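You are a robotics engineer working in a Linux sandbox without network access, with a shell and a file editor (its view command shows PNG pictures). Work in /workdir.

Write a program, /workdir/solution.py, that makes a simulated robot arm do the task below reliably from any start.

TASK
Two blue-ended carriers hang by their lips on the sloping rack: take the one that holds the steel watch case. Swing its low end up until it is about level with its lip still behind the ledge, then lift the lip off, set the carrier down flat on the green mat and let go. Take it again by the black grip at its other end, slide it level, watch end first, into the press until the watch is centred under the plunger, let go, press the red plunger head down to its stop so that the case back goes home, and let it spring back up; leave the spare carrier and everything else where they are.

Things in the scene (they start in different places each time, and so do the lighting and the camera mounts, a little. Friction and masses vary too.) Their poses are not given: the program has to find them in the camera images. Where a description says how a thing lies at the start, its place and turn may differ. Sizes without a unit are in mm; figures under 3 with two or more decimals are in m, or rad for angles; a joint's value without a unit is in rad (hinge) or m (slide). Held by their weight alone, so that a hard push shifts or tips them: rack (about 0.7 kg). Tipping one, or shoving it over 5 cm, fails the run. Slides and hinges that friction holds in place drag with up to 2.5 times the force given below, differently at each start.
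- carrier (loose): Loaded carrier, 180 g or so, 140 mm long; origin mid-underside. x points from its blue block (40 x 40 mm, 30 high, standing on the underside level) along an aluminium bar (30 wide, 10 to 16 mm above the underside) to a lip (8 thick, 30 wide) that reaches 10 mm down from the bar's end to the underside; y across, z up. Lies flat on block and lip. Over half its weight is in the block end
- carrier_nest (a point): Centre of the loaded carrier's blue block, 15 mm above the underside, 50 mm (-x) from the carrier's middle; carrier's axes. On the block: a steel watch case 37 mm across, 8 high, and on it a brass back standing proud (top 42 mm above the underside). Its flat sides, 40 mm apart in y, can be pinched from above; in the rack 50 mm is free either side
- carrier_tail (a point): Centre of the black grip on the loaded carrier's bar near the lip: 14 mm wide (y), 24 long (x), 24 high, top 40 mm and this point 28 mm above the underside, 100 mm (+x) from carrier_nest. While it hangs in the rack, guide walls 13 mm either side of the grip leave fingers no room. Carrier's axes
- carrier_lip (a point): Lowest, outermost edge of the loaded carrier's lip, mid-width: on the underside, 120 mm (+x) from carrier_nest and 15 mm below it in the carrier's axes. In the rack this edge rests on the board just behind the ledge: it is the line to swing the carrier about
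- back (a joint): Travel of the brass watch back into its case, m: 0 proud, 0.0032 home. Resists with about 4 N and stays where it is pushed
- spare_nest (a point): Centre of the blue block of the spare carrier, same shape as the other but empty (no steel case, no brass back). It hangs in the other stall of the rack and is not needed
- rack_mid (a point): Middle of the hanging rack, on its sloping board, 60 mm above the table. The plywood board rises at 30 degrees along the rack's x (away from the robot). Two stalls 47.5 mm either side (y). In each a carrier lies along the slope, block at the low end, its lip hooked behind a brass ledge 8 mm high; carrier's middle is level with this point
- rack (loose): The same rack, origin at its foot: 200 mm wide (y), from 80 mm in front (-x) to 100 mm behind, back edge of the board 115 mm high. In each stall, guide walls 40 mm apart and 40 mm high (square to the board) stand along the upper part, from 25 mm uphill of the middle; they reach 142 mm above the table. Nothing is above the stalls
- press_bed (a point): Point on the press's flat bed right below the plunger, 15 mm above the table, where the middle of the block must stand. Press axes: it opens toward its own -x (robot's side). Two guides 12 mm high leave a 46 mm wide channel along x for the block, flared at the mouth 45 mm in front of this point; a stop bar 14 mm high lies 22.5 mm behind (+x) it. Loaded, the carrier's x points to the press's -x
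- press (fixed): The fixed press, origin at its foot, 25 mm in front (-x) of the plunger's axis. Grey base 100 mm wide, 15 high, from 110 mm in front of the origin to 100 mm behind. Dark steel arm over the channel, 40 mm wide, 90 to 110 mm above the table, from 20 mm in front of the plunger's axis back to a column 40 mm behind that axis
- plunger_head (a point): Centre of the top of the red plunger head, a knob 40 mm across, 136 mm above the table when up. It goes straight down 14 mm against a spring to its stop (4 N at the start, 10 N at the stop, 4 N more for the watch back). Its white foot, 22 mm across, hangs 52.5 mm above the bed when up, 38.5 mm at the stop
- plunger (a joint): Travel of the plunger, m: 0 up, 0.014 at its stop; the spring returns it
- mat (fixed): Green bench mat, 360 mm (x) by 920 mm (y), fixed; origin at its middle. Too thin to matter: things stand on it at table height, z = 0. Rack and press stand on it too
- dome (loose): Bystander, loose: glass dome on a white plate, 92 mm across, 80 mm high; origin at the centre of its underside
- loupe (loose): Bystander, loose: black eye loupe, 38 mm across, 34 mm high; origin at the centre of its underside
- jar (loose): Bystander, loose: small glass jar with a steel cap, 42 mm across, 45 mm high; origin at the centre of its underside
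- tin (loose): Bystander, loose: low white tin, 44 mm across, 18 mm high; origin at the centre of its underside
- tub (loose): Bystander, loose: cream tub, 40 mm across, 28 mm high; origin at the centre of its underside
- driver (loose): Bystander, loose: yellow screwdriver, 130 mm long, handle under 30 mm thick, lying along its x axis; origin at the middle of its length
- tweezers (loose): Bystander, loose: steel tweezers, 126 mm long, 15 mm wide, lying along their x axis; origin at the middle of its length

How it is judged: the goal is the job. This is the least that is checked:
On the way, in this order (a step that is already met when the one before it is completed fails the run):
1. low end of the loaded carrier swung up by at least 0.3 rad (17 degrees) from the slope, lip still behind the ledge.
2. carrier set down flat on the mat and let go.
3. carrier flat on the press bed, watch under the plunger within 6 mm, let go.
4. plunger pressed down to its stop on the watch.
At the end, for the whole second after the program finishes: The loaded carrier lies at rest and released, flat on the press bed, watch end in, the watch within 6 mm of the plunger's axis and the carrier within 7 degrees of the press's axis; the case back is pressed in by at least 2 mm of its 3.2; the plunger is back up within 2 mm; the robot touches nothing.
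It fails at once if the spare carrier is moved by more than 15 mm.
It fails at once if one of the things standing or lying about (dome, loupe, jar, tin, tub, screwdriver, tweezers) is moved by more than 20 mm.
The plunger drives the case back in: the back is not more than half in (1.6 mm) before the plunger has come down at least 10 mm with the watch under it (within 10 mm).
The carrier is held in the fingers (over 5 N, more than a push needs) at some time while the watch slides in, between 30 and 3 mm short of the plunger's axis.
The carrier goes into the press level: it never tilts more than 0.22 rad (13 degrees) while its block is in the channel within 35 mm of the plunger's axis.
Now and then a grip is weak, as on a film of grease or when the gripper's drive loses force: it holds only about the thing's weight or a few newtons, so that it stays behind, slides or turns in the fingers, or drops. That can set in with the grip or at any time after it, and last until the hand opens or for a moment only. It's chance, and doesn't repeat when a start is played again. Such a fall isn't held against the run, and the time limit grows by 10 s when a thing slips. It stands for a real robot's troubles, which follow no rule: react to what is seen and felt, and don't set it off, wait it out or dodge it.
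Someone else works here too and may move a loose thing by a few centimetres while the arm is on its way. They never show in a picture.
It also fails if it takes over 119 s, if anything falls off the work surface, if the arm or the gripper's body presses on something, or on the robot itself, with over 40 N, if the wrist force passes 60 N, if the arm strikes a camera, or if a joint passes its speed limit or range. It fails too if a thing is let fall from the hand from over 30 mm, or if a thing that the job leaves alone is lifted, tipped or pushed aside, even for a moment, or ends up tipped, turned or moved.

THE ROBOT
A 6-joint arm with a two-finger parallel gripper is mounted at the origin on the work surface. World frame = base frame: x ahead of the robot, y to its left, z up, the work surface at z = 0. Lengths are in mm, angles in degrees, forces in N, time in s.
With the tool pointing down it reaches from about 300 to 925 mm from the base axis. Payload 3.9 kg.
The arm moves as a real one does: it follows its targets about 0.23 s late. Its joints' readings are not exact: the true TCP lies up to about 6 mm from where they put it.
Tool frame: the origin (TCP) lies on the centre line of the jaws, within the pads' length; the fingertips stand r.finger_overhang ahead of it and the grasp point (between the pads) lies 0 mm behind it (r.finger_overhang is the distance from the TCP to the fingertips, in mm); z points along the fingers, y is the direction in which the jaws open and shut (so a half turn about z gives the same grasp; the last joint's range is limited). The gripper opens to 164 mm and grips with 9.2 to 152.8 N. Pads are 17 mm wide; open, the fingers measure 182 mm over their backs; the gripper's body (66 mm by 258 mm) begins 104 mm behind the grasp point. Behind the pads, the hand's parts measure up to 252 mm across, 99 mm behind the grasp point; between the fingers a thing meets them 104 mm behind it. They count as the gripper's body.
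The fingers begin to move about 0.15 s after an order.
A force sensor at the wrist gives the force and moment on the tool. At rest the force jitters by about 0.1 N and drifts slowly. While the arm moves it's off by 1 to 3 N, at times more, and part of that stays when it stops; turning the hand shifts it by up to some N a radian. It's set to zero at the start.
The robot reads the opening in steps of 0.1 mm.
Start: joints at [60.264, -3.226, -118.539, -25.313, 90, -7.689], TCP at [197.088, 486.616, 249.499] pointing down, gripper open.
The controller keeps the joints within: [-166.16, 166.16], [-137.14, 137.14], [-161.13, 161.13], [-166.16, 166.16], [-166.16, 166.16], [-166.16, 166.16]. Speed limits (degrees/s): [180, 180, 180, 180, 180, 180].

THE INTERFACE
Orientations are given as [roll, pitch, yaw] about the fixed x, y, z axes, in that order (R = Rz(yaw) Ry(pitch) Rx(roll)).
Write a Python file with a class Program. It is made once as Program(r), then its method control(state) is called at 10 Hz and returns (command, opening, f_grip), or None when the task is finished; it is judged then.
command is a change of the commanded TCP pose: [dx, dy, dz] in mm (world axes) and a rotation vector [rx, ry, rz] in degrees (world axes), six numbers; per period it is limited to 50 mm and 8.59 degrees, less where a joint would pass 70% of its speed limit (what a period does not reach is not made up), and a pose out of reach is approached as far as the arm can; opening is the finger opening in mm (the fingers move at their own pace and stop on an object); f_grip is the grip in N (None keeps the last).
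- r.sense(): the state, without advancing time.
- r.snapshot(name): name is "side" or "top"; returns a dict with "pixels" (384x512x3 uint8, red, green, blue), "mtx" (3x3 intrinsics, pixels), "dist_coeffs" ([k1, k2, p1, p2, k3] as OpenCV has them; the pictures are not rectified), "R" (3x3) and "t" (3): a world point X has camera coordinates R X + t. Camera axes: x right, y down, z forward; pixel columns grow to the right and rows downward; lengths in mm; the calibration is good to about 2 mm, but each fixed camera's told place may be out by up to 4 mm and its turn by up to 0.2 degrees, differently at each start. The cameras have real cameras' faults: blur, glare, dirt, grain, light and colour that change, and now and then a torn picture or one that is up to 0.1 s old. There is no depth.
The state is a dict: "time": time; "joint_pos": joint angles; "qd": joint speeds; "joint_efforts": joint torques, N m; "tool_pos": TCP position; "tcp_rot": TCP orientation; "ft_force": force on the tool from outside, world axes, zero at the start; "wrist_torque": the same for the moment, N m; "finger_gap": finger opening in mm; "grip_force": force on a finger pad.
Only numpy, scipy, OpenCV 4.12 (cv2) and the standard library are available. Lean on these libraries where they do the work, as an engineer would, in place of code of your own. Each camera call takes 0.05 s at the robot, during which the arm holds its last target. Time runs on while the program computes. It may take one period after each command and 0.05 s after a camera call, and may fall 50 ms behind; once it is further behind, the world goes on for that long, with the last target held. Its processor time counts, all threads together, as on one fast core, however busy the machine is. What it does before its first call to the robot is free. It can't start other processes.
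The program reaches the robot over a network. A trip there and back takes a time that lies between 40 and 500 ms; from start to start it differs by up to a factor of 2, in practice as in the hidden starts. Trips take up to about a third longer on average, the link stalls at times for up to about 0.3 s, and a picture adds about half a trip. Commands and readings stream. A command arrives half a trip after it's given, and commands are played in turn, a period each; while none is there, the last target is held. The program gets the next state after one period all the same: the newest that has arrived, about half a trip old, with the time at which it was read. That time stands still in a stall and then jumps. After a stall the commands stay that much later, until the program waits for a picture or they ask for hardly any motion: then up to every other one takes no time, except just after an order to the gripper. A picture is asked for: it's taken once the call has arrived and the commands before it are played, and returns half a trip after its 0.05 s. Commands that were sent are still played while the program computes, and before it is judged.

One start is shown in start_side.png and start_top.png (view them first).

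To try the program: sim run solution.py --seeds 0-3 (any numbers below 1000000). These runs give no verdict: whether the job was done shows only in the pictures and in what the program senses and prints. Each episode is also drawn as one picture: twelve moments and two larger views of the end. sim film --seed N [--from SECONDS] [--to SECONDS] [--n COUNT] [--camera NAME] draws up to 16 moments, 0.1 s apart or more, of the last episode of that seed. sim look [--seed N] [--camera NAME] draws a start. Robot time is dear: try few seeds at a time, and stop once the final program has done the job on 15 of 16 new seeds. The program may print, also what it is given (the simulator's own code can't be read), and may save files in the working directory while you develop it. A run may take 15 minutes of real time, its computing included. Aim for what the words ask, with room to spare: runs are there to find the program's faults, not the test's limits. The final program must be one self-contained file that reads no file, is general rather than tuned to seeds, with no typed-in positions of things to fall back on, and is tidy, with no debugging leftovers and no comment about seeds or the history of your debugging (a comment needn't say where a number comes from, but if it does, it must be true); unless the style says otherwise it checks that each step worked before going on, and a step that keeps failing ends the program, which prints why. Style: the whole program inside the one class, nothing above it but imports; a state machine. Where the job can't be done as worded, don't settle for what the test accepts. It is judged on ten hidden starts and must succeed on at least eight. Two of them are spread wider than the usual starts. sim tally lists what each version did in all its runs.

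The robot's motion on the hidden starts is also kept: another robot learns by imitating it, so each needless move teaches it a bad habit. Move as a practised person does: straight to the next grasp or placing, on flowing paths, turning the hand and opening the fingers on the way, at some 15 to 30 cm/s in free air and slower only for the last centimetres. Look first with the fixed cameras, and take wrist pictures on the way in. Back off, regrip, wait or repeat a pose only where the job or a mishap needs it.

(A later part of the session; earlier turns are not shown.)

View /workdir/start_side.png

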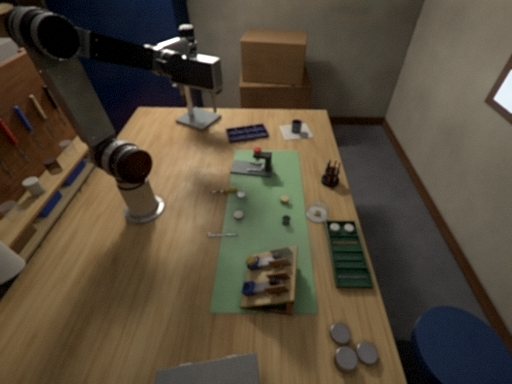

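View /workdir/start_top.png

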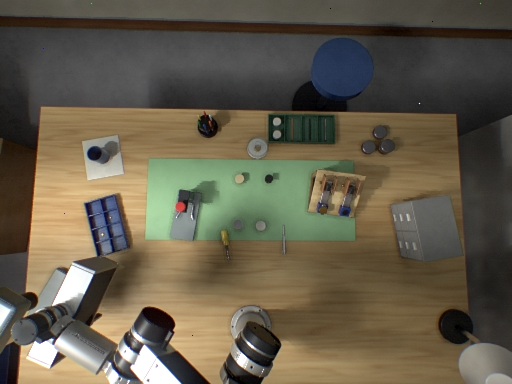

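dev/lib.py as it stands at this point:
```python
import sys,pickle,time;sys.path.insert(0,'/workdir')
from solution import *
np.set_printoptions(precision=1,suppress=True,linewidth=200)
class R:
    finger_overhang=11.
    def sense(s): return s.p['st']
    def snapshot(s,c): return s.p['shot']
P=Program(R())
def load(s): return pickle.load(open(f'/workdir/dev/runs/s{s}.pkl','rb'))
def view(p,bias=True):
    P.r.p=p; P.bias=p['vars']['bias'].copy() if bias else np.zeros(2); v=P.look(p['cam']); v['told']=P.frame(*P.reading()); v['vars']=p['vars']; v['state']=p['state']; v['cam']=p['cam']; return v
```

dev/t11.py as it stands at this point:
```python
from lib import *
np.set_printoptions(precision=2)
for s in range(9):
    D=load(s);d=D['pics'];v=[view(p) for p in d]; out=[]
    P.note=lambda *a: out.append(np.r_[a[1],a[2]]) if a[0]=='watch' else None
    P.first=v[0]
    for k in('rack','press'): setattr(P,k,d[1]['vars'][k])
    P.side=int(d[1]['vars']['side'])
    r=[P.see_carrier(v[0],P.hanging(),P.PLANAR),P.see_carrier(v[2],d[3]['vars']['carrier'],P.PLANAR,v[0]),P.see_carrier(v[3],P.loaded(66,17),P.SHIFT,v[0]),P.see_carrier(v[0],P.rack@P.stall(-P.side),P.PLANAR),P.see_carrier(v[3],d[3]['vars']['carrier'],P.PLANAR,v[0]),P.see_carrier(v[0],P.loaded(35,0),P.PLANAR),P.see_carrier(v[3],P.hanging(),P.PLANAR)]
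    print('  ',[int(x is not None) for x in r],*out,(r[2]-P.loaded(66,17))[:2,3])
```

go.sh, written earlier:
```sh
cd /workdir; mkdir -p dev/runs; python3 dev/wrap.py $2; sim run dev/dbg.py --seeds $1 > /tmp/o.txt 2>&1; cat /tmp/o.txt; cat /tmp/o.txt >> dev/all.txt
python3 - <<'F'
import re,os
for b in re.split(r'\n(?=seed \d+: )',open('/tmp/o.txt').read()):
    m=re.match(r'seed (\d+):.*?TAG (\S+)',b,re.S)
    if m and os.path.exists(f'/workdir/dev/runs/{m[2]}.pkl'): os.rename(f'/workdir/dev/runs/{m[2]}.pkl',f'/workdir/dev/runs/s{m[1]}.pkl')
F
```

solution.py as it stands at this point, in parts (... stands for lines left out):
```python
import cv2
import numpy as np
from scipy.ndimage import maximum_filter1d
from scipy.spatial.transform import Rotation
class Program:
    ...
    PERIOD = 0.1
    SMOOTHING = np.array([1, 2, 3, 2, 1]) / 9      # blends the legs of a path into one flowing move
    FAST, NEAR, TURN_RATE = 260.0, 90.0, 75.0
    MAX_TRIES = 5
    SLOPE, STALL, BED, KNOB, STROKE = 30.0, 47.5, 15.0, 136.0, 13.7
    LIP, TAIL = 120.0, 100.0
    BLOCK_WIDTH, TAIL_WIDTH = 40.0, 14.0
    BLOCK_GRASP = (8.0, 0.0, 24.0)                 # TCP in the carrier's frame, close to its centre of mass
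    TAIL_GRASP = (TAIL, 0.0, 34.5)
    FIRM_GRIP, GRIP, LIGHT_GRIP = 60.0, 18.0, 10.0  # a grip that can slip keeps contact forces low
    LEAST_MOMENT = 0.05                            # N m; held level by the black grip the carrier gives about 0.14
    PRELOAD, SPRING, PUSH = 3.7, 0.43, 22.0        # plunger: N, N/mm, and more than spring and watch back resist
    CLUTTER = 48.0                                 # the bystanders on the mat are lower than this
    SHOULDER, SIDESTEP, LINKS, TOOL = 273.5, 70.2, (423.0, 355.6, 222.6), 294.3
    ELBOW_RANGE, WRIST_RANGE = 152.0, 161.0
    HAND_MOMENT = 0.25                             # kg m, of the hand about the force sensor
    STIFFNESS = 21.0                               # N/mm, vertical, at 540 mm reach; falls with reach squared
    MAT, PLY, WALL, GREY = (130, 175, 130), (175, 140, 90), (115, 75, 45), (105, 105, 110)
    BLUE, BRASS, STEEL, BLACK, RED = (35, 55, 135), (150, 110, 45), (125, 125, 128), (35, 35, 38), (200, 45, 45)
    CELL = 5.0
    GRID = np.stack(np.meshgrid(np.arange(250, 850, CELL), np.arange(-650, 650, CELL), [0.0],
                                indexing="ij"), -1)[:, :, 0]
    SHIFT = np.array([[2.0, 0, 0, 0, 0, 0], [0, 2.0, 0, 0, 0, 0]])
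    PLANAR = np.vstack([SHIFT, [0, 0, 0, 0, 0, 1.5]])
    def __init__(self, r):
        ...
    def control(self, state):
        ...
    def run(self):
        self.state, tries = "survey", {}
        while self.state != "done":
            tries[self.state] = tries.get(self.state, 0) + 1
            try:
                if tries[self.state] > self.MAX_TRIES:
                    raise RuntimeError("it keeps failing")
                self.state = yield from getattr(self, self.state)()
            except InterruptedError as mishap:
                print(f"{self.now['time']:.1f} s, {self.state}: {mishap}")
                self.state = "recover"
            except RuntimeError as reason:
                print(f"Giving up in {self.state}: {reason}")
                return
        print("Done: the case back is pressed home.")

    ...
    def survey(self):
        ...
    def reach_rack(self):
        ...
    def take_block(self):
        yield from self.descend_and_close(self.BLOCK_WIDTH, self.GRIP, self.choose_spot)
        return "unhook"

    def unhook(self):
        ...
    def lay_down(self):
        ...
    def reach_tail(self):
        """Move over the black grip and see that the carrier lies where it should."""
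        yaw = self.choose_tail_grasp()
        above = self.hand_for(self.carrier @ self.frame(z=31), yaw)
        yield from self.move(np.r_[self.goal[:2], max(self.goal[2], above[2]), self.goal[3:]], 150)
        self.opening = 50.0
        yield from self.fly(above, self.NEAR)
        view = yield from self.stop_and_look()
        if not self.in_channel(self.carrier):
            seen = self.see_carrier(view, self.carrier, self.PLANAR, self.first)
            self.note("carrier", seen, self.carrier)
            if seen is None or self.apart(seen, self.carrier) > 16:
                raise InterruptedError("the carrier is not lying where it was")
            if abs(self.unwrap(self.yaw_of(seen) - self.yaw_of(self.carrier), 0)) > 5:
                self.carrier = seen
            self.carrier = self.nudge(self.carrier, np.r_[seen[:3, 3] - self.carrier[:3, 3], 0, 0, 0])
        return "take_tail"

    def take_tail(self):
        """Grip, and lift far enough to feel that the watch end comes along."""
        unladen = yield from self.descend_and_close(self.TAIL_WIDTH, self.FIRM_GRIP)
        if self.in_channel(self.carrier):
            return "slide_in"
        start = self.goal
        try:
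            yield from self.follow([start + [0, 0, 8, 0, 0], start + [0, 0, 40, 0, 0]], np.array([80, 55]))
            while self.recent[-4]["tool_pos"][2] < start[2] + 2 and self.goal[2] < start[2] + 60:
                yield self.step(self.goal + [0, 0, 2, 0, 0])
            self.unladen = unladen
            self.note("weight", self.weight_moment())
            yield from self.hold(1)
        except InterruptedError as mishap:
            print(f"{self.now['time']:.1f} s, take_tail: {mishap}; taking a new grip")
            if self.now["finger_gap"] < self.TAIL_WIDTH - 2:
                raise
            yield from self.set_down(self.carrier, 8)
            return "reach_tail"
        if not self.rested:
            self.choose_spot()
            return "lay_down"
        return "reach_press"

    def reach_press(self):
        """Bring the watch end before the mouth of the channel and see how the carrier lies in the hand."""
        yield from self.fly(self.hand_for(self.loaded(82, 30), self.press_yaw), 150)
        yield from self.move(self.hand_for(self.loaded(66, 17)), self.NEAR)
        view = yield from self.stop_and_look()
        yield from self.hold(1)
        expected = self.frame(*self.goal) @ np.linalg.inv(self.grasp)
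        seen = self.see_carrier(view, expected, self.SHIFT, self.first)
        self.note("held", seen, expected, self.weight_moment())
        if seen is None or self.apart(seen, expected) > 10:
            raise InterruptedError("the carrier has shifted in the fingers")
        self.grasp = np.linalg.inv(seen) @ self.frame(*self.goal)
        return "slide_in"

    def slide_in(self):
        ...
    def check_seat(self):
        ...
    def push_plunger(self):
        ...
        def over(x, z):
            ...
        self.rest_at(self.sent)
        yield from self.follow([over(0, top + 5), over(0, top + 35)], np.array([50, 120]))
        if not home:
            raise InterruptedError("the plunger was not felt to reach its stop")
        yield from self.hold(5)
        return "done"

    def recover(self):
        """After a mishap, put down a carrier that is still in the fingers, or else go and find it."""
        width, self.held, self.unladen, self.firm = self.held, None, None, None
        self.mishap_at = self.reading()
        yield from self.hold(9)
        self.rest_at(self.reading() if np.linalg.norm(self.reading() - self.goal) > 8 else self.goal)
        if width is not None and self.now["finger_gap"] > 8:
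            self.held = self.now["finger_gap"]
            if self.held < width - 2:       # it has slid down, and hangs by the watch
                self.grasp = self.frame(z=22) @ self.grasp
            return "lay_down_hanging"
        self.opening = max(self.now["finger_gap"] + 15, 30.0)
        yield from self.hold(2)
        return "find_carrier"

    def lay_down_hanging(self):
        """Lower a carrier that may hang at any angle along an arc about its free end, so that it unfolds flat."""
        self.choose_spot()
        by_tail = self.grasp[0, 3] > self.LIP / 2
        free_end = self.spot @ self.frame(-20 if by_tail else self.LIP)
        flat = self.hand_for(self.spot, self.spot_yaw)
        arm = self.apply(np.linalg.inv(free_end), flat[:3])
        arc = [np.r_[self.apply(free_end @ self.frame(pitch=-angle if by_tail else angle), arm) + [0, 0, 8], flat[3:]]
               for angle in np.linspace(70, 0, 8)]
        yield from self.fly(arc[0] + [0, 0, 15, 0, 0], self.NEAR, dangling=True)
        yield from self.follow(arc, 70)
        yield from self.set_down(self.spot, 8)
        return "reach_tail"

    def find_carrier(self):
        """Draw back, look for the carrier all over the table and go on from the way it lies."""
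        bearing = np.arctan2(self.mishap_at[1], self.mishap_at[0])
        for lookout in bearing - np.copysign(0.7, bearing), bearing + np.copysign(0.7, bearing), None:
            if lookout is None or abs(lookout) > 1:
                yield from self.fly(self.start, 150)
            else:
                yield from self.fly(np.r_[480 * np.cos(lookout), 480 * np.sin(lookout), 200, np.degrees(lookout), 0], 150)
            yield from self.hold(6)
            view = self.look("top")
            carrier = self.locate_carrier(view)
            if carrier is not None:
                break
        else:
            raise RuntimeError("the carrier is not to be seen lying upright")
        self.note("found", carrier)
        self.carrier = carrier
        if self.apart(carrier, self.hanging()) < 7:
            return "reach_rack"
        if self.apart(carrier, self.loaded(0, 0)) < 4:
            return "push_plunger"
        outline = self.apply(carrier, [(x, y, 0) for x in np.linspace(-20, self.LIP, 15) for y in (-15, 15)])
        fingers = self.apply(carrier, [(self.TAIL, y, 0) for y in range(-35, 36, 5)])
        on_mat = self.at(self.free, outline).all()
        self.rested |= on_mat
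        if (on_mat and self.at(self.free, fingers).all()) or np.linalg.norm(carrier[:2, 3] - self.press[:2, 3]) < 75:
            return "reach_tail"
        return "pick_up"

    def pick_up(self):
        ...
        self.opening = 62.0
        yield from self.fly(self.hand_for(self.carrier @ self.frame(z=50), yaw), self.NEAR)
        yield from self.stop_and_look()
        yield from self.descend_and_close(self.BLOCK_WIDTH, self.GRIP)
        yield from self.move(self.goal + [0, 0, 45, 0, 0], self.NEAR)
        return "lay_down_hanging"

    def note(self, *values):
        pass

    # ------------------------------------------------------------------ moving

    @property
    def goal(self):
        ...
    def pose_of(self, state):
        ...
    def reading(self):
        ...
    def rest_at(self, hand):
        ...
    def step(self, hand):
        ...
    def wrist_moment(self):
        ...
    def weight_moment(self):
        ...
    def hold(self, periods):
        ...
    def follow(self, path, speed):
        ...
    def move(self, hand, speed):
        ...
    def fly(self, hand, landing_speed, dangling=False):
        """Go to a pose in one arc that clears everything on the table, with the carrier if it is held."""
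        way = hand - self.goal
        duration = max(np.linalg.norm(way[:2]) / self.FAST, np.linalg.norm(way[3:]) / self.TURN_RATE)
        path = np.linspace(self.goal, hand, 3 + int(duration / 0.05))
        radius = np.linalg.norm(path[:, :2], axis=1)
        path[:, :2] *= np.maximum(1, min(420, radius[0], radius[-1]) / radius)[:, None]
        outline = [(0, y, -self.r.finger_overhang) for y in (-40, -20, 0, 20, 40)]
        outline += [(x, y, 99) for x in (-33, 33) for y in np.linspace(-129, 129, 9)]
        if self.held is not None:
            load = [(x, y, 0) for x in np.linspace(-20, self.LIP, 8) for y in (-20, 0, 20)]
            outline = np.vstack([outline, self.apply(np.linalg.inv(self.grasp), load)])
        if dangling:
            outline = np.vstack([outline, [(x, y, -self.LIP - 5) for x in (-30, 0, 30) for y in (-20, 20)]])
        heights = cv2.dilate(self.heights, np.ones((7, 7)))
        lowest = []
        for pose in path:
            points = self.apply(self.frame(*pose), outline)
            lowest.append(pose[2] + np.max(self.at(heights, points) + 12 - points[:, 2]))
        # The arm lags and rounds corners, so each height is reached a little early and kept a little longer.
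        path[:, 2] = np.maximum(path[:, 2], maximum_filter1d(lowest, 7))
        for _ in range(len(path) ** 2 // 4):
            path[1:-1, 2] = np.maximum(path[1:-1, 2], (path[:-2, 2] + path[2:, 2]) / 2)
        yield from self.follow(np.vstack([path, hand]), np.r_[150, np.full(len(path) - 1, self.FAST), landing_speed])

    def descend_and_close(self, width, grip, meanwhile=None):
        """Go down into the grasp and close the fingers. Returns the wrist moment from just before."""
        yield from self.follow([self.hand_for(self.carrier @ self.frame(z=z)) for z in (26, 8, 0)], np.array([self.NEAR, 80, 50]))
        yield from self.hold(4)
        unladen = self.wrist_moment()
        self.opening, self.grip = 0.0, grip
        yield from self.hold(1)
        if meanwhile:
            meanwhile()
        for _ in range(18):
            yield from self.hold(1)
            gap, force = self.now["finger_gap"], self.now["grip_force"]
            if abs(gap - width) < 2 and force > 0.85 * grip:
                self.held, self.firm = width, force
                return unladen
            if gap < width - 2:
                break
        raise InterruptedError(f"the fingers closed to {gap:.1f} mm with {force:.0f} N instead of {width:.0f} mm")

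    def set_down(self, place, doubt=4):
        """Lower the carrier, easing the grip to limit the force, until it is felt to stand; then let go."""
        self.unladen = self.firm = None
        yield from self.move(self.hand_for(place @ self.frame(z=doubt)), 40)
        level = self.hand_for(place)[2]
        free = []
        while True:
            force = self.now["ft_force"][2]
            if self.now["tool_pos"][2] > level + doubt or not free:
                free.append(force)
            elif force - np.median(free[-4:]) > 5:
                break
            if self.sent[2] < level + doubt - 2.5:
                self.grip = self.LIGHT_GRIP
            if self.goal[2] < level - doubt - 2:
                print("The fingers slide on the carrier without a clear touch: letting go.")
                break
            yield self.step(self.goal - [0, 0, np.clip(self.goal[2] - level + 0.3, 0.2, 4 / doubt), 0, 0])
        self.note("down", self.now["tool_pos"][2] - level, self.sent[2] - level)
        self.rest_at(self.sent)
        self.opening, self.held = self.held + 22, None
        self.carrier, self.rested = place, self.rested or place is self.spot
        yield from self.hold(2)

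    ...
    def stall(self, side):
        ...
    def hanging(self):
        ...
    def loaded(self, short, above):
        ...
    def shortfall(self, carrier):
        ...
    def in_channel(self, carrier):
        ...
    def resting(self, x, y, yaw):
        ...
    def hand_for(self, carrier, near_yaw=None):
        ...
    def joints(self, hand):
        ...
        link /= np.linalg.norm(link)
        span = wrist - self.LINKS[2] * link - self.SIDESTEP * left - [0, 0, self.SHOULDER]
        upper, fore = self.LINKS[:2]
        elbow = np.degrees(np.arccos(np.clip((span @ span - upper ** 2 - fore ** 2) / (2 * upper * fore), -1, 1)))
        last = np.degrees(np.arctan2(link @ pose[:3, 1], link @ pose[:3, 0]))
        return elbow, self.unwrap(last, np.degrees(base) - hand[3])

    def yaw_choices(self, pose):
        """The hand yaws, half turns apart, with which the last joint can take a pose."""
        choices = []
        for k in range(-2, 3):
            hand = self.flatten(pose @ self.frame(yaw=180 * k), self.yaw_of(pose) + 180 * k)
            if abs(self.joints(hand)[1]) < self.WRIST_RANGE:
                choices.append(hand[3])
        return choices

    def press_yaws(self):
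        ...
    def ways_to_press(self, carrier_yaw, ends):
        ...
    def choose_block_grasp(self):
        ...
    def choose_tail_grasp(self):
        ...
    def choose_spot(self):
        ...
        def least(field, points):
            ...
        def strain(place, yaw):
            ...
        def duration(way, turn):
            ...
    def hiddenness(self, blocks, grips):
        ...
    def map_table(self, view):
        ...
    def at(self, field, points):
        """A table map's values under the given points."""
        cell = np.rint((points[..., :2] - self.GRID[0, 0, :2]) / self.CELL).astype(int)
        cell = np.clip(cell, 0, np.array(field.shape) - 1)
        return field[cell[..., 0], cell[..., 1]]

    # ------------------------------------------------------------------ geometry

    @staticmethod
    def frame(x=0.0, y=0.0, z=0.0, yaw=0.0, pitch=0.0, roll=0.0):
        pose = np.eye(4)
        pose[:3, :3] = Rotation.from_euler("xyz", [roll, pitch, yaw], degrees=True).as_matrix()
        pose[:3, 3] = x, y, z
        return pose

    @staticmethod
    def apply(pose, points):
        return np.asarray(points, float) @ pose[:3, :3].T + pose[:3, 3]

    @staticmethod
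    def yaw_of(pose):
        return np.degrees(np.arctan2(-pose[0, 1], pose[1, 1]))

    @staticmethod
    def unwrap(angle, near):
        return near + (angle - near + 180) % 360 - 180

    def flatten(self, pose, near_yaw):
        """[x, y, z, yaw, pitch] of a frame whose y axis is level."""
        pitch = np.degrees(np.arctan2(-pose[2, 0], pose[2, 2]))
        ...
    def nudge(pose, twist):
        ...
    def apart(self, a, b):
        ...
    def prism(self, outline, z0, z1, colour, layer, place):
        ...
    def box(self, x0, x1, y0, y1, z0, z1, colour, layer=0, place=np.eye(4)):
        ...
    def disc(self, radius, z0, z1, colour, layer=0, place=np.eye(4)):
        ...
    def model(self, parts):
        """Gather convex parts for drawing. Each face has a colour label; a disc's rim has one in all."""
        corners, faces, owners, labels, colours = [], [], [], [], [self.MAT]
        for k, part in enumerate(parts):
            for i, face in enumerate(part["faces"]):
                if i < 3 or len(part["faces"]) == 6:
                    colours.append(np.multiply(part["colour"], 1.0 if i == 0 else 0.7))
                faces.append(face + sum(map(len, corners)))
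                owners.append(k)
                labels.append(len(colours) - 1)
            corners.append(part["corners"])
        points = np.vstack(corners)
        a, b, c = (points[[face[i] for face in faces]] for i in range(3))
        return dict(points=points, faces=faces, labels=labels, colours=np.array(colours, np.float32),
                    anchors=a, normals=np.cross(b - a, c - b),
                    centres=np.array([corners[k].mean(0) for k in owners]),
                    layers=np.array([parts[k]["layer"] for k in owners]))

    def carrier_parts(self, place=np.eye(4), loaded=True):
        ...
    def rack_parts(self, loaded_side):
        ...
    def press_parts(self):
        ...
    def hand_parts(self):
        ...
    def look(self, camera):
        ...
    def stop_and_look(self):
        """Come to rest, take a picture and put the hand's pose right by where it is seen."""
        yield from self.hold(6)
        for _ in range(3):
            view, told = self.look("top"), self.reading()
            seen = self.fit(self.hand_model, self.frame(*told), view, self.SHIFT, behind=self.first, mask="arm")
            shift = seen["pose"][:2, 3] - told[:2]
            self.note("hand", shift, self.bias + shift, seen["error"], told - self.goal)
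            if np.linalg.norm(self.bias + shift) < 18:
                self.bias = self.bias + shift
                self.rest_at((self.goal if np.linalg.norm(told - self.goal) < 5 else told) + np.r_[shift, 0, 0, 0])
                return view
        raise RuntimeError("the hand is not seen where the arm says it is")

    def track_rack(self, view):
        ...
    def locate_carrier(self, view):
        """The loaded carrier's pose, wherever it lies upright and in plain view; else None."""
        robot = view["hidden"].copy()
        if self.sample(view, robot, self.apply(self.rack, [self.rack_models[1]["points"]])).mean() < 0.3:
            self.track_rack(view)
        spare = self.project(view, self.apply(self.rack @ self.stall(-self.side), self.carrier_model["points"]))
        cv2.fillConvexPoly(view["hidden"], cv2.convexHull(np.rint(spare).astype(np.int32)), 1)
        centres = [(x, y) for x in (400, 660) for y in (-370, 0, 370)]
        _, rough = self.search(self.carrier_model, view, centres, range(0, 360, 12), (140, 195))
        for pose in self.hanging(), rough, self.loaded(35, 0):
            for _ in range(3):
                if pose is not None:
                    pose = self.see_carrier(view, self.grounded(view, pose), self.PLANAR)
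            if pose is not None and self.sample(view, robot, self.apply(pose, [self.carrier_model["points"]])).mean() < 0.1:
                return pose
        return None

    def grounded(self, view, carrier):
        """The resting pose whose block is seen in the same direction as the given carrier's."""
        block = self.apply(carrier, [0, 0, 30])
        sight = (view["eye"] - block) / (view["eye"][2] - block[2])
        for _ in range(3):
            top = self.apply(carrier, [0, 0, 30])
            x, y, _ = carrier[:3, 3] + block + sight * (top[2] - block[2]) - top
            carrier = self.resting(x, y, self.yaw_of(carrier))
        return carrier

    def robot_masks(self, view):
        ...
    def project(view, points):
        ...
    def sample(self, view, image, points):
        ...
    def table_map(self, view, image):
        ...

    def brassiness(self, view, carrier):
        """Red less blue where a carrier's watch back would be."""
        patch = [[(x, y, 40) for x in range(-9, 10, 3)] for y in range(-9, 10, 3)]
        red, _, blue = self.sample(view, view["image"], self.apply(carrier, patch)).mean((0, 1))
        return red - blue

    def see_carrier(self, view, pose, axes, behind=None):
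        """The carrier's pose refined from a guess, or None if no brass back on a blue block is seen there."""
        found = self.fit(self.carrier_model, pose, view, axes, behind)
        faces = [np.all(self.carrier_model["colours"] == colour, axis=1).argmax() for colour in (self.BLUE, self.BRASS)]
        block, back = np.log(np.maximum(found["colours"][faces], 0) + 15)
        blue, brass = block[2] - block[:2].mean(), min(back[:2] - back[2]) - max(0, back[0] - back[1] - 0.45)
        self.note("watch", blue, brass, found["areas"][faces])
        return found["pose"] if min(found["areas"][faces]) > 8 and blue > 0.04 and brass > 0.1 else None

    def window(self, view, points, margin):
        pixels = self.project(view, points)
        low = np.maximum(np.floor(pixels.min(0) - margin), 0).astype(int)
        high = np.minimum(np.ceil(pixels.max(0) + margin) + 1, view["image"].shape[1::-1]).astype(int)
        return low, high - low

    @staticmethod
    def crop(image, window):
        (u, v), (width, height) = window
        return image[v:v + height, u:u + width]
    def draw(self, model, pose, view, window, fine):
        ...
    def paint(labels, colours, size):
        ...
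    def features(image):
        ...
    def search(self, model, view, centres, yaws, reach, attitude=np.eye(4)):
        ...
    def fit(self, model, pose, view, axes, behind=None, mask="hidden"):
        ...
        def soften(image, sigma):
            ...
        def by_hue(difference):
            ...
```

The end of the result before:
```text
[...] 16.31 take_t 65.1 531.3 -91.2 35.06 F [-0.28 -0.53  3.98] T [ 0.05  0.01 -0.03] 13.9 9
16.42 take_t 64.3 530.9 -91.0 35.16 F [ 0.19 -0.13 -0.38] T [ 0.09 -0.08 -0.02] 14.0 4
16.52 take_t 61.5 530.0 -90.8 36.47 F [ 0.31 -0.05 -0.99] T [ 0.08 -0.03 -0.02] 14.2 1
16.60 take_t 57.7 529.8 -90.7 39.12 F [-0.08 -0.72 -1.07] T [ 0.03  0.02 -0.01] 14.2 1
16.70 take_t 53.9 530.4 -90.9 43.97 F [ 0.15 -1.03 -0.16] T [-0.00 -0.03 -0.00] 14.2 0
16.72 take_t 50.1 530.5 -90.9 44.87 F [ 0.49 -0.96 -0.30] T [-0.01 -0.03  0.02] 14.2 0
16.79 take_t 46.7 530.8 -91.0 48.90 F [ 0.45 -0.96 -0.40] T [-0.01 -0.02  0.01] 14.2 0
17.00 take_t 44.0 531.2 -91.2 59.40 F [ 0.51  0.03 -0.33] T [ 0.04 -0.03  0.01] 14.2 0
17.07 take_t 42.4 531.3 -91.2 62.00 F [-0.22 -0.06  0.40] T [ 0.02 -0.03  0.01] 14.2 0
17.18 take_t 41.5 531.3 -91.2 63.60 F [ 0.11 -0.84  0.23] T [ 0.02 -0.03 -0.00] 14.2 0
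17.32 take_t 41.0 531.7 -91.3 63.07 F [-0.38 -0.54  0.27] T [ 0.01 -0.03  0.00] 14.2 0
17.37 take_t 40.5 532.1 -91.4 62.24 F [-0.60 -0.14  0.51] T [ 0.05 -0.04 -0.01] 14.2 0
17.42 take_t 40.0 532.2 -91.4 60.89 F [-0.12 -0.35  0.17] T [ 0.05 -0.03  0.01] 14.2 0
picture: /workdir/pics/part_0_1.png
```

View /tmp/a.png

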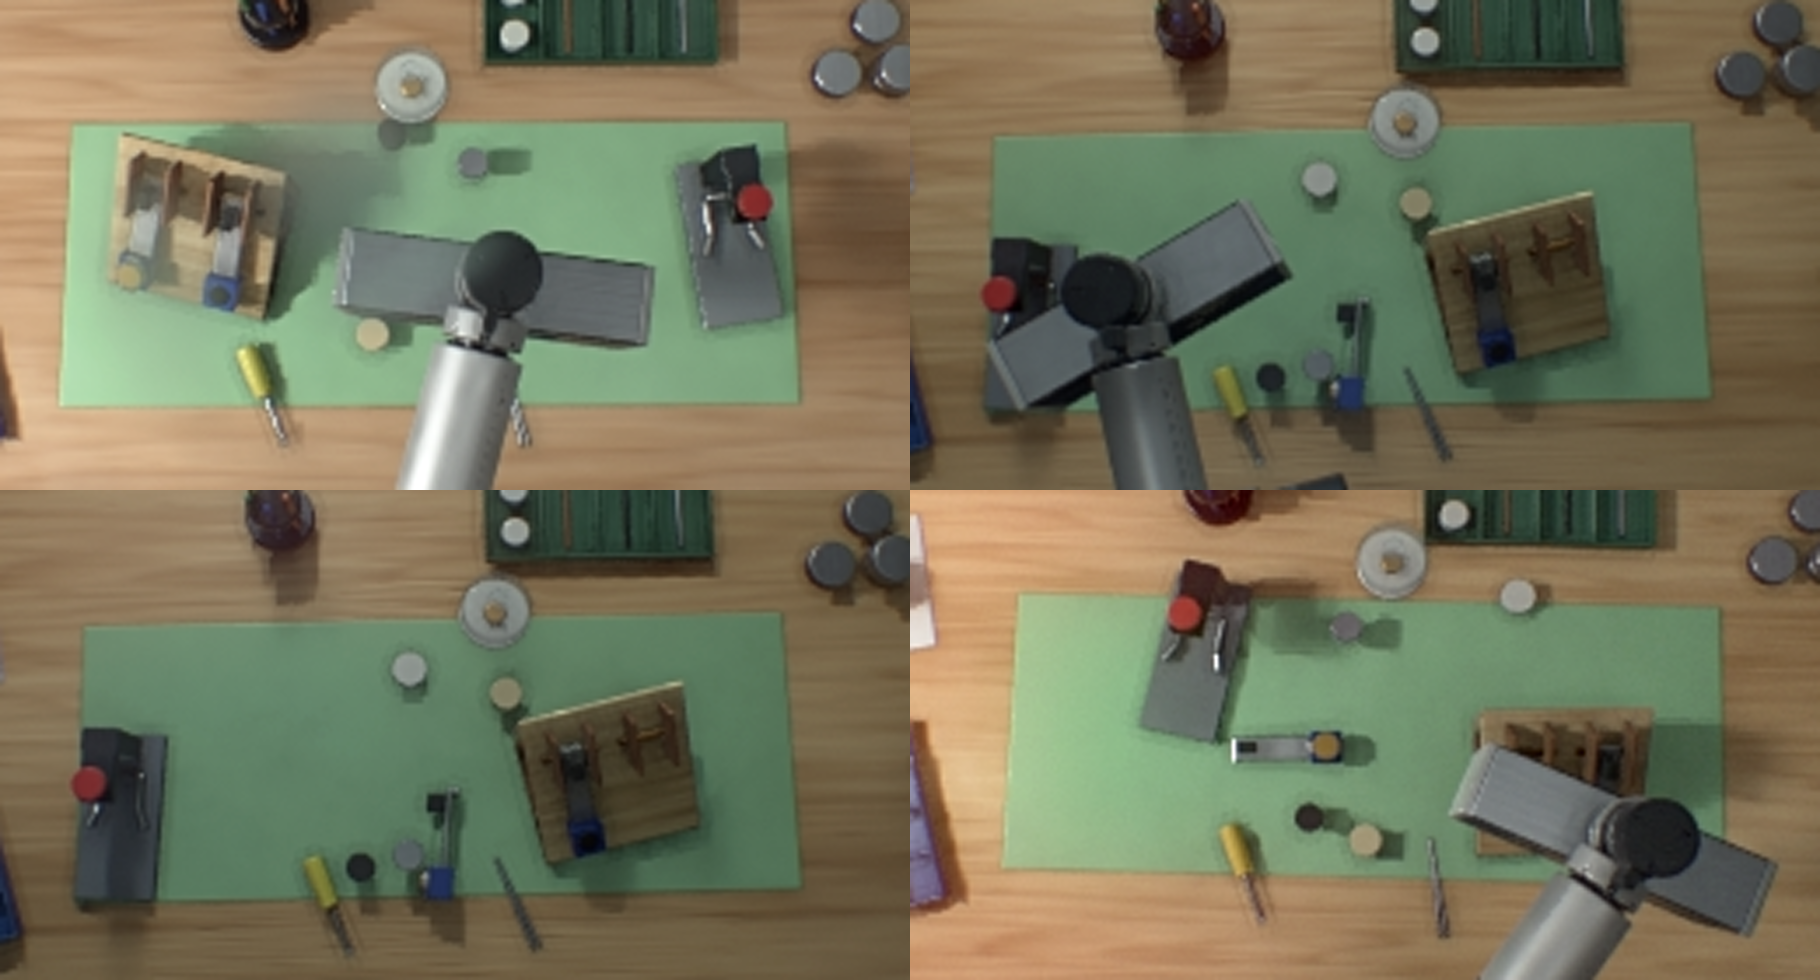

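```bash
cd /workdir; python3 - <<'E'
s=open('solution.py').read()
def rep(a,b):
    global s
    assert a in s,a
    s=s.replace(a,b)
def between(a,b,new):
    global s
    i=s.index(a);j=s.index(b,i); s=s[:i]+new+s[j:]
rep('''                self.state = "recover"''','''                self.state, self.interrupted = "recover", self.state''')
between("        try:\n            yield from self.follow([start","        if not self.rested:",'''        yield from self.follow([start + [0, 0, 8, 0, 0], start + [0, 0, 40, 0, 0]], np.array([80, 55]))
        while self.recent[-4]["tool_pos"][2] < start[2] + 2 and self.goal[2] < start[2] + 60:
            yield self.step(self.goal + [0, 0, 2, 0, 0])
        self.unladen = unladen
        self.note("weight", self.weight_moment())
        yield from self.hold(1)
''')
between("    def recover(self):","    def lay_down_hanging(",'''    def recover(self):
        """After a mishap, put down a carrier that is still in the fingers, or else go and find it."""
        width, self.held, self.unladen, self.firm = self.held, None, None, None
        self.mishap_at = self.reading()
        if width is not None:
            self.grip = self.FIRM_GRIP
        yield from self.hold(11)
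        gap = self.now["finger_gap"]
        if width is None or gap < 0.7 * width or self.interrupted == "right_carrier":
            self.opening = min(gap + 20, 164.0)
            yield from self.hold(2)
            return "find_carrier"
        self.held = gap
        if gap < width - 2:         # it has slid down and hangs by the watch
            self.grasp = self.frame(z=22) @ self.grasp
        return "put_back" if self.interrupted == "take_tail" else "lay_down_hanging"

    def put_back(self):
        """Lower the carrier to where it was just lifted from, for a new grip."""
        self.grip = self.LIGHT_GRIP
        yield from self.set_down(self.carrier)
        return "reach_tail"

''')
rep('''        yield from self.follow(arc, 70)
        yield from self.set_down(self.spot, 8)''','''        self.grip = self.GRIP
        yield from self.follow(arc[:-1], 70)
        self.grip = self.LIGHT_GRIP
        yield from self.set_down(self.spot)''')
rep("def set_down(self, place, doubt=4):","def set_down(self, place):")
rep("self.frame(z=doubt)","self.frame(z=4)");rep("> level + doubt or","> level + 4 or");rep("level + doubt - 2.5","level + 1.5");rep("level - doubt - 2","level - 6");rep("0.2, 4 / doubt)","0.2, 1.0)")
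rep('''        if self.apart(carrier, self.hanging()) < 7:''','''        if abs(carrier[2, 1]) > 0.5:
            return "right_carrier"
        if self.apart(carrier, self.hanging()) < 7:''')
rep("the carrier is not to be seen lying upright","the carrier is not to be seen, upright or on its side")
rep('''    def note(self''','''    def right_carrier(self):
        """Pinch a carrier that lies on its side from end to end, and roll it onto its underside."""
        up = np.sign(self.carrier[2, 1])
        x, y, z = self.apply(self.carrier, [self.LIP / 2 - 10, 3 * up, 17])
        heading = np.degrees(np.arctan2(self.carrier[1, 0], self.carrier[0, 0]))
        yaw = min(self.yaw_choices(self.frame(x, y, z, heading + 90), 25), key=lambda yaw: abs(yaw - self.goal[3]))
        way = up * np.sign(self.unwrap(yaw - heading, 0))
        first, last = (max([0] + [lean for lean in range(5, 46, 5)
                                  if self.joints([x, y, z + 20, yaw, sign * lean])[0] < self.ELBOW_RANGE])
                       for sign in (-way, way))
        left = np.radians(90 - first - last)
        self.opening = 164.0
        yield from self.fly(np.array([x, y, z + 55, yaw, -way * first]), self.NEAR)
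        yield from self.stop_and_look()
        self.grasp = np.linalg.inv(self.carrier) @ self.frame(x, y, z, yaw, -way * first)
        yield from self.move(np.array([x, y, z, yaw, -way * first]), 60)
        yield from self.close_on(self.LIP + 20, self.GRIP)
        yield from self.follow([[x, y, z + 15, yaw, -way * first], [x, y, z + 15, yaw, way * last]], 60)
        yield from self.move(np.array([x, y, 23 * np.sin(left) + 17 * np.cos(left) + 5, yaw, way * last]), 25)
        self.firm, self.grip = None, self.LIGHT_GRIP
        yield from self.hold(6)
        self.opening, self.held = 164.0, None
        yield from self.hold(4)
        yield from self.move(self.goal + [0, 0, 60, 0, 0], self.NEAR)
        self.mishap_at = self.goal
        return "find_carrier"

    def note(self''')
rep("        self.grasp = np.linalg.inv(self.carrier) @ self.frame(x, y, z, yaw, -way * first)\n","")
rep("def yaw_choices(self, pose):","def yaw_choices(self, pose, spare=0):")
rep("< self.WRIST_RANGE:\n                choices","< self.WRIST_RANGE - spare:\n                choices")
between("    def descend_and_close(","        yield from self.hold(4)\n        unladen",'''    def descend(self):
        """Go down into the chosen grasp of the carrier."""
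        yield from self.follow([self.hand_for(self.carrier @ self.frame(z=z)) for z in (26, 8, 0)], np.array([self.NEAR, 80, 50]))

    def close_on(self, width, grip, meanwhile=None):
        """Close the fingers and check what they hold. Returns the wrist moment from just before."""
''')
rep("        yield from self.descend_and_close(","        yield from self.descend()\n        yield from self.close_on(")
rep("        unladen = yield from self.descend_and_close(","        yield from self.descend()\n        unladen = yield from self.close_on(")
rep("outline = [(0, y, -self.r.finger_overhang) for y in (-40, -20, 0, 20, 40)]","outline = [(0, y, -self.r.finger_overhang) for y in np.linspace(-1, 1, 7) * (self.opening / 2 + 9)]")
rep('''        yield from self.follow(np.vstack([path, hand]), np.r_[150, np.full(len(path) - 1, self.FAST), landing_speed])''',
'''        path = np.vstack([path, hand])
        to_go = np.cumsum(np.linalg.norm(np.diff(path[:, :3], axis=0), axis=1)[::-1])[::-1]
        yield from self.follow(path, np.r_[150, np.minimum(self.FAST, landing_speed + 2.5 * np.r_[to_go[1:], 0])])''')
rep('''        for _ in range(3):
            view, told = self.look("top"), self.reading()
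''','''        for attempt in range(3):
            view, told = self.look("top"), self.reading()
            if attempt == 0 and np.linalg.norm(told - self.goal) > 2.5:      # still on its way
                continue
''')
rep("if np.linalg.norm(told - self.goal) < 5 else told","if np.linalg.norm(told - self.goal) < 2.5 else told")
between("    def see_carrier(","    def window(",'''    def see_carrier(self, view, pose, axes, behind=None):
        """The carrier's pose refined from a guess, or None unless its blue block is seen, with brass if upright."""
        found = self.fit(self.carrier_model, pose, view, axes, behind)
        seen = []
        for colour in self.BLUE, self.BRASS:
            areas = found["areas"] * np.all(self.carrier_model["stuffs"] == colour, axis=1)
            seen.append(np.log(np.maximum(areas @ found["colours"], 0) / max(areas.sum(), 8) + 15))
        block, back = seen
        blue, brass = block[2] - block[:2].max(), min(back[:2] - back[2]) - max(0, back[0] - back[1] - 0.45)
        self.note("watch", blue, brass)
        upright = abs(pose[2, 1]) < 0.5
        return found["pose"] if (blue > -0.18 and brass > 0.12 if upright else blue > 0.1) else None

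''')
rep("corners, faces, owners, labels, colours = [], [], [], [], [self.MAT]","corners, faces, owners, labels, stuffs, shades = [], [], [], [], [self.MAT], [1.0]")
rep('''                    colours.append(np.multiply(part["colour"], 1.0 if i == 0 else 0.7))''','''                    stuffs.append(part["colour"])
                    shades.append(1.0 if i == 0 else 0.7)''')
rep("labels.append(len(colours) - 1)","labels.append(len(stuffs) - 1)")
rep("labels=labels, colours=np.array(colours, np.float32),\n","labels=labels, stuffs=np.array(stuffs),\n                    colours=(np.array(stuffs) * np.c_[shades]).astype(np.float32),\n")
between("        centres = [(x, y) for x in (400, 660)","    def grounded(",'''        centres = [(x, y) for x in (400, 660) for y in (-370, 0, 370)]

        def guesses():
            yield self.hanging()
            attitudes = np.eye(4), self.frame(z=20, roll=90), self.frame(z=20, roll=-90)
            matches = [self.search(self.carrier_model, view, centres, range(0, 360, 15), (140, 195), a) for a in attitudes]
            self.note("matches", *[m[0] for m in matches])
            yield from (pose for _, pose in sorted(matches, key=lambda match: -match[0]))
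            yield self.loaded(35, 0)

        for pose in guesses():
            for _ in range(3):
                if pose is not None:
                    pose = self.see_carrier(view, self.grounded(view, pose) if abs(pose[2, 1]) < 0.5 else pose, self.PLANAR)
            if pose is not None:
                return pose if self.sample(view, robot, self.apply(pose, [self.carrier_model["points"]])).mean() < 0.1 else None
        return None

''')
rep("wherever it lies upright and in plain view","if it lies in plain view, upright or on its side")
open('solution.py','w').write(s)
E
cd dev; cat > t12.py <<'E'
from lib import *
np.set_printoptions(precision=2)
P.note=lambda *a: print('      ',*[np.round(x,2) if np.isscalar(x) and not isinstance(x,str) else x for x in a]) if a[0] in('watch','matches') else None
for s,k in [tuple(map(int,a.split(':'))) for a in sys.argv[1:]]:
    d=load(s)['pics'];P.first=view(d[0]);v=view(d[k])
    for n in('rack','press'): setattr(P,n,d[1]['vars'][n])
    P.side=int(d[1]['vars']['side']);t=time.process_time();c=P.locate_carrier(v)
    print(s,k,None if c is None else np.r_[c[:3,3],Rotation.from_matrix(c[:3,:3]).as_euler('xyz',degrees=True)],time.process_time()-t)
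E
OPENBLAS_NUM_THREADS=1 python3 t12.py 0:2 1:2 1:4 3:3; sed -i 's#dev/runs/s#dev/"+__import__("os").environ.get("RD","runs")+"/s#; s#open(f./workdir/dev/"#open("/workdir/dev/"#' lib.py; python3 - <<'E'
s=open('/workdir/dev/lib.py').read()
i=s.index('def load');j=s.index('def view')
open('/workdir/dev/lib.py','w').write(s[:i]+"import os\ndef load(s): return pickle.load(open(f'/workdir/dev/{os.environ.get(\"RD\",\"runs\")}/s{s}.pkl','rb'))\n"+s[j:])
E
RD=runs1 OPENBLAS_NUM_THREADS=1 python3 t11.py
```

```text
       watch -0.11 0.29
       watch -0.11 0.29
       watch -0.11 0.29
0 2 [539.08 353.81  35.18   0.   -29.88 -19.27] 0.13664015400000007
       watch -0.47 0.36
       matches 0.43 0.63 0.64
       watch 0.44 0.11
       watch 0.45 0.11
       watch 0.45 0.11
1 2 [370.93 -11.95  20.   -90.     0.    -5.78] 1.845809491
       watch -0.48 0.36
       matches 0.38 0.64 0.65
       watch 0.48 0.17
       watch 0.48 0.18
       watch 0.48 0.17
1 4 [371.01 -11.86  20.   -90.     0.    -5.78] 1.9972931889999996
       watch 0.0 0.0
       matches 0.76 0.54 0.53
       watch 0.03 0.47
       watch 0.03 0.47
       watch 0.03 0.47
3 3 [523.44  46.27   0.     0.     0.    91.81] 1.77634413
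   [1, 1, 1, 0, 0, 0, 0] [-0.1   0.28] [-0.11  0.28] [0.29 0.47] [ 0.08 -0.14] [-0.22 -0.01] [-0.   -0.06] [-0.26  0.25] [ 1.32 -0.09]
   [1, 1, 1, 0, 0, 0, 0] [0.2  0.49] [0.1  0.41] [0.29 0.32] [ 0.32 -0.46] [-0.22 -0.01] [ 0.07 -0.12] [-0.49  0.37] [2.7  0.64]
   [1, 1, 1, 0, 0, 0, 0] [0.15 0.79] [0.27 0.55] [0.27 0.53] [ 0.34 -0.47] [-0.26 -0.02] [-0.01 -0.11] [-0.38  0.27] [ 0.09 -4.08]
   [1, 1, 1, 0, 0, 0, 0] [0.26 0.61] [0.07 0.46] [0.11 0.47] [ 0.37 -0.41] [-0.29  0.01] [-0.05 -0.  ] [-0.5   0.36] [ 0.03 -1.06]
   [1, 1, 1, 0, 0, 0, 0] [0.02 0.63] [0.06 0.54] [0.26 0.53] [ 0.15 -0.19] [-0.25 -0.  ] [ 0.02 -0.09] [-0.44  0.36] [ 0.8  -1.16]
   [1, 1, 1, 0, 0, 0, 0] [0.18 0.35] [0.08 0.44] [0.32 0.48] [ 0.2  -0.29] [-0.23 -0.  ] [ 0.04 -0.09] [-0.34  0.27] [0.35 0.83]
   [1, 1, 1, 0, 0, 0, 0] [0.04 0.41] [0.14 0.53] [0.36 0.59] [ 0.07 -0.27] [-0.25  0.01] [ 0.   -0.09] [-0.34  0.23] [0.13 0.44]
   [1, 1, 1, 0, 0, 0, 0] [0.17 0.6 ] [0.05 0.49] [0.16 0.45] [ 0.23 -0.41] [-0.25 -0.01] [-0.01 -0.04] [-0.47  0.3 ] [4.1 2. ]
   [1, 1, 1, 0, 0, 0, 0] [0.23 1.03] [0.31 0.74] [0.49 0.74] [ 0.37 -0.67] [0. 0.] [ 0.07 -0.09] [-0.45  0.29] [ 0.18 -3.26]
```

```bash
cd /workdir; python3 - <<'E'
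s=open('solution.py').read()
def rep(a,b):
    global s
    assert a in s,a
    s=s.replace(a,b)
def between(a,b,new):
    global s
    i=s.index(a);j=s.index(b,i); s=s[:i]+new+s[j:]
between("    def see_carrier(","        found = self.fit(",'''    def see_carrier(self, view, pose, axes, expected=False):
        """The carrier's pose refined from a guess, or None if its colours are not seen there.

        It takes blue and brass to know an upright carrier, but either will do where one is expected.
        """
''')
rep("self.fit(self.carrier_model, pose, view, axes, behind)","self.fit(self.carrier_model, pose, view, axes, self.first if expected else None)")
rep("self.PLANAR, self.first)","self.PLANAR, expected=True)");rep("self.SHIFT, self.first)","self.SHIFT, expected=True)")
between("        upright = abs(pose","    def window(",'''        if expected:
            there = blue > 0.13 or brass > 0.08
        else:
            there = blue > -0.18 and brass > 0.12 if self.upright(pose) else blue > 0.1
        return found["pose"] if there else None

''')
rep("abs(pose[2, 1]) < 0.5","self.upright(pose)");rep("abs(carrier[2, 1]) > 0.5","not self.upright(carrier)")
rep('''    @staticmethod
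    def unwrap(''','''    @staticmethod
    def heading(pose):
        return np.degrees(np.arctan2(pose[1, 0], pose[0, 0]))

    @staticmethod
    def upright(pose):
        return pose[2, 2] > 0.5

    @staticmethod
    def unwrap(''')
rep("heading = np.degrees(np.arctan2(self.carrier[1, 0], self.carrier[0, 0]))","heading = self.heading(self.carrier)")
between("            attitudes = np.eye(4)","            self.note(\"matches\"",'''            matches = []
            for attitude in np.eye(4), self.frame(z=20, roll=90), self.frame(z=20, roll=-90):
                _, rough = self.search(self.carrier_model, view, centres, range(0, 360, 15), (140, 195), attitude)
                yaws = self.heading(rough) + np.arange(-9, 10, 3)
                near = rough[:2, 3] + [(0, 0), (2, 0), (0, 2), (2, 2)]
                matches.append(self.search(self.carrier_model, view, near, yaws, (15, 15), attitude))
''')
open('solution.py','w').write(s)
E
cd dev; OPENBLAS_NUM_THREADS=1 python3 t12.py 1:2 1:3 1:4 | grep -v watch; cd ..; bash dev/go.sh 0-2 dev/inj.py | grep -v -e printed -e TAG -e "  press " -e survey
```

```text
       matches 0.42 0.65 0.69
1 2 [370.96 -11.95  20.   -90.     0.    -5.82] 2.014121931
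       matches 0.39 0.66 0.71
1 3 [370.99 -11.89  20.   -90.     0.    -5.83] 2.1061549800000003
       matches 0.39 0.66 0.71
1 4 [371.01 -11.86  20.   -90.     0.    -5.77] 2.2571481870000003
seed 0: ran (44.17 s, 0.72 s of it while the program computed)
  peaks (forces smoothed over 0.04 s; joint_speed as a share of its limit): {'wrist_N': 35.65, 'joint_speed': 0.36}
    0.0 reach_rack [199.3 485.2 247.9  67.3  -0.2]
        hand [ 4.5 -0.4] [ 4.5 -0.4] 0.0653 [-0.   0.5  0.6  0.  -0. ]
        rack 0.653 [562.2 286.4   0.  -13.9  -0. ] [566.6 286.5   0.  -13.9  -0. ]
        rack fit [566.9 286.8   0.  -13.7  -0. ]
    3.0 take_block [497.  353.3  99.3 -13.9 -30. ]
        spot 3.51 [570.  -20.    0.  -93.9  -0. ] -93.9
    5.8 unhook [530.9 344.3  60.4 -13.9 -29.7]
    INJECT drop 7.2083
    7.7 s, unhook: the grip has weakened
    7.7 recover [510.3 349.3 156.4 -13.9   0. ]
    8.9 find_carrier [499.4 349.2 163.3 -13.8   0. ]
        rack 0.641 [566.6 286.5   0.  -13.9  -0. ] [566.6 286.5   0.  -13.9  -0. ]
        watch -0.105 0.292
        watch -0.105 0.293
        watch -0.105 0.293
        found [539.1 354.1  35.2 -19.3 -29.9]
    11.3 pick_up [476.7 -55.3 199.4  -7.   -0.2]
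        hand [ 0.9 -1.2] [ 5.4 -1.6] 0.0757 [ 0.2  0.   0.6 -0.  -0. ]
        spot 3.5 [570.  -20.    0.  -89.3  -0. ] -89.3
    17.6 lay_down_hanging [534.3 355.7  96.7 -19.3 -29.9]
        down 3.97 -1.3
    24.6 reach_tail [570.1 -28.   24.3 -89.3   0. ]
        hand [-3.2  2.8] [2.2 1.1] 0.0227 [ 0.2  0.9  0.5  0.  -0.1]
        watch -0.0985 0.31
        carrier [569.3 -20.    0.  -90.7  -0. ] [570.  -20.    0.  -89.3  -0. ]
    26.1 take_tail [ 568.2 -117.5   64.8  -89.3    0. ]
        weight 0.146
    30.0 reach_press [ 569.  -122.6   81.8  -90.1    0. ]
        hand [-2.9  0.9] [-0.7  2. ] 0.0522 [-0.2  0.3  0.8 -0.  -0.1]
        watch 0.273 0.475
        held [ 526.  -379.1   32.  -172.7   -0. ] [ 526.3 -377.4   32.  -172.7   -0. ] 0.183
    32.8 slide_in [ 427.4 -390.1   66.  -172.7    0. ]
        down 0.732 -1.7
    36.1 check_seat [ 495.2 -381.1   49.1 -172.7    0. ]
        seat 1 1.31 1.31
    37.0 push_plunger [ 495.8 -381.1   72.3 -172.7    0. ]
        pressed 150 13.9 22.4
    Done: the case back is pressed home.
    42.5 done [ 594.6 -370.   182.  -172.7    0. ]
seed 1: ran (63.78 s, 2.94 s of it while the program computed)
  peaks (forces smoothed over 0.04 s; joint_speed as a share of its limit): {'wrist_N': 36.29, 'joint_speed': 0.66}
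    0.0 reach_rack [197.6 483.5 248.5  67.8  -0. ]
        hand [-6.8  5.2] [-6.8  5.2] 0.0367 [ 0.1  0.6  0.5  0.  -0.1]
        rack 0.792 [ 486.1 -211.5    0.    13.    -0. ] [ 486.1 -211.5    0.    13.    -0. ]
    5.0 take_block [ 404.4 -272.5   99.4   13.   -25. ]
        spot 3.42 [480.  70.   0.  93.  -0.] 93
    8.4 unhook [ 449.5 -268.7   60.4   13.   -24.7]
    10.3 lay_down [ 419.4 -274.3  163.4   13.3    5. ]
    INJECT drop 11.2667
    12.0 s, lay_down: the grip has weakened
    12.0 recover [476.9  64.4  89.2  90.    5. ]
    13.3 find_carrier [479.1  79.3  77.   92.1   4.9]
        rack 0.725 [ 486.1 -211.5    0.    13.    -0. ] [ 486.1 -211.5    0.    13.    -0. ]
        watch -0.466 0.358
        matches 0.445 0.63 0.703
        watch 0.423 0.156
        watch 0.426 0.152
        watch 0.426 0.158
        found [386.9 -31.8  20.    9.8  -0. ]
    14.8 right_carrier [442.1 184.9 198.9  23.6   0.4]
        hand [ 4.5 -2.5] [-2.2  2.7] 0.0377 [ 0.9  0.8  0.8 -0.2 -0.2]
    25.5 find_carrier [433.3  -6.6  74.2  99.8 -45. ]
        rack 0.722 [ 485.7 -233.2    0.     7.    -0. ] [ 486.1 -211.5    0.    13.    -0. ]
        rack fit [ 486.7 -232.8    0.     6.4   -0. ]
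    The rack has been moved.
        watch -0.471 0.361
        matches 0.541 0.524 0.525
        watch 0.152 0.446
        watch 0.159 0.443
        watch 0.152 0.446
        found [378.2 -11.    0.   12.1  -0. ]
    27.6 pick_up [371.9 300.9 198.9  39.    0.1]
        hand [-3.8  0.9] [-6.   3.6] 0.0433 [ 0.3  0.6  0.6  0.  -0.1]
        spot 2.77 [470.  200.    0.   92.1  -0. ] 92.1
    35.0 lay_down_hanging [386.   -9.3  60.7  12.1  10. ]
        down 0.365 -2.3
    41.9 reach_tail [469.7 208.   23.3  92.1  10. ]
        hand [ 1.2 -5.8] [-4.8 -2.2] 0.0423 [ 0.2 -0.   0.4 -0.  -0. ]
        watch 0.0647 0.386
        carrier [471.4 199.8   0.   90.4  -0. ] [470.  200.    0.   92.1  -0. ]
    43.5 take_tail [467.5 294.8  64.9  92.1   0. ]
        weight 0.147
    47.8 reach_press [466.2 300.8  86.8  92.9   0. ]
        hand [1.2 4. ] [-3.6  1.8] 0.0439 [-0.   0.3  0.5  0.  -0.1]
        watch 0.285 0.329
        held [431.5 411.7  32.  177.   -0. ] [429.6 412.8  32.  177.   -0. ] 0.199
    51.4 slide_in [329.9 417.8  66.  177.    0. ]
        down 0.767 -2.1
    54.9 check_seat [392.1 411.6  48.7 177.    0. ]
        seat 1 1.09 1.07
    56.1 push_plunger [392.8 411.5  71.9 177.    0. ]
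        pressed 150 14 22.7
    Done: the case back is pressed home.
    61.8 done [494.4 405.3 182.  177.    0. ]
seed 2: ran (45.61 s, 1.59 s of it while the program computed)
  peaks (forces smoothed over 0.04 s; joint_speed as a share of its limit): {'wrist_N': 35.06, 'joint_speed': 0.42}
    0.0 reach_rack [198.5 484.2 248.   67.4  -0. ]
        hand [ 3.  -1.8] [ 3.  -1.8] 0.0766 [-0.1  0.5  0.5  0.  -0. ]
        rack 0.71 [544.1 203.8   0.  -12.3  -0. ] [544.1 203.8   0.  -12.3  -0. ]
    3.4 take_block [450.9 174.4  99.3 -12.3 -15. ]
        spot 2.93 [520.  -30.    0.  -82.3  -0. ] -82.3
    6.4 unhook [486.5 167.7  60.4 -12.3 -14.7]
    8.4 lay_down [456.4 173.4 163.4 -12.6  15. ]
        down 3.3 -1.5
    11.6 reach_tail [521.1 -37.9  24.1 -82.3  15. ]
        hand [-0.4 -0. ] [ 2.5 -1.8] 0.0365 [ 0.4  0.7  0.6 -0.  -0. ]
        watch 0.0932 0.599
        carrier [519.4 -32.9   0.  -81.2  -0. ] [520.  -30.    0.  -82.3  -0. ]
    13.1 take_tail [ 532.9 -129.4   64.5  -82.3    0. ]
    INJECT weak 15.6833
    16.4 s, take_tail: the grip has weakened
    16.4 recover [ 532.7 -132.    63.2  -82.3    0. ]
    17.4 put_back [ 532.7 -132.    68.7  -82.3    0. ]
    18.0 s, put_back: the carrier has slipped in the fingers
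    18.0 recover [ 532.7 -132.    54.2  -82.3    0. ]
    19.1 find_carrier [ 532.  -129.5   51.1  -81.5    0. ]
        watch 0 0
        matches 0.8 0.544 0.508
        watch 0.0588 0.5
        watch 0.0597 0.501
        watch 0.0587 0.501
        found [512.6 -32.    0.  -85.2  -0. ]
    21.5 reach_tail [430.6 212.1 200.   26.2   0. ]
        hand [-1.6 -1.1] [ 1.  -2.9] 0.0381 [ 0.   0.7  0.8 -0.1 -0. ]
        watch 0.069 0.583
        carrier [512.6 -31.5   0.  -85.7  -0. ] [512.6 -32.    0.  -85.2  -0. ]
    25.7 take_tail [ 519.5 -132.6   64.5   94.8    0. ]
        weight 0.149
    29.7 reach_press [ 519.6 -131.7   86.5   93.9    0. ]
        hand [-2.8  1.6] [-1.9 -1.3] 0.0436 [-0.3  0.5  0.7  0.  -0. ]
        watch 0.245 0.553
        held [ 462.  -232.3   32.   164.2   -0. ] [ 463.2 -231.2   32.   164.2   -0. ] 0.108
    33.1 slide_in [ 367.4 -204.    66.   -15.8    0. ]
        down 0.56 -2.3
    36.7 check_seat [ 434.1 -222.2   48.5  -15.8    0. ]
        seat 1 1.2 1.22
    38.0 push_plunger [ 434.6 -222.5   71.7  -15.8    0. ]
        pressed 149 13.8 23
    Done: the case back is pressed home.
    43.7 done [ 529.6 -250.8  182.   -15.8    0. ]
seed 0 drawn, picture: /workdir/pics/film_30_0.png
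seed 1 drawn, picture: /workdir/pics/film_30_1.png
seed 2 drawn, picture: /workdir/pics/film_30_2.png
3 run
```

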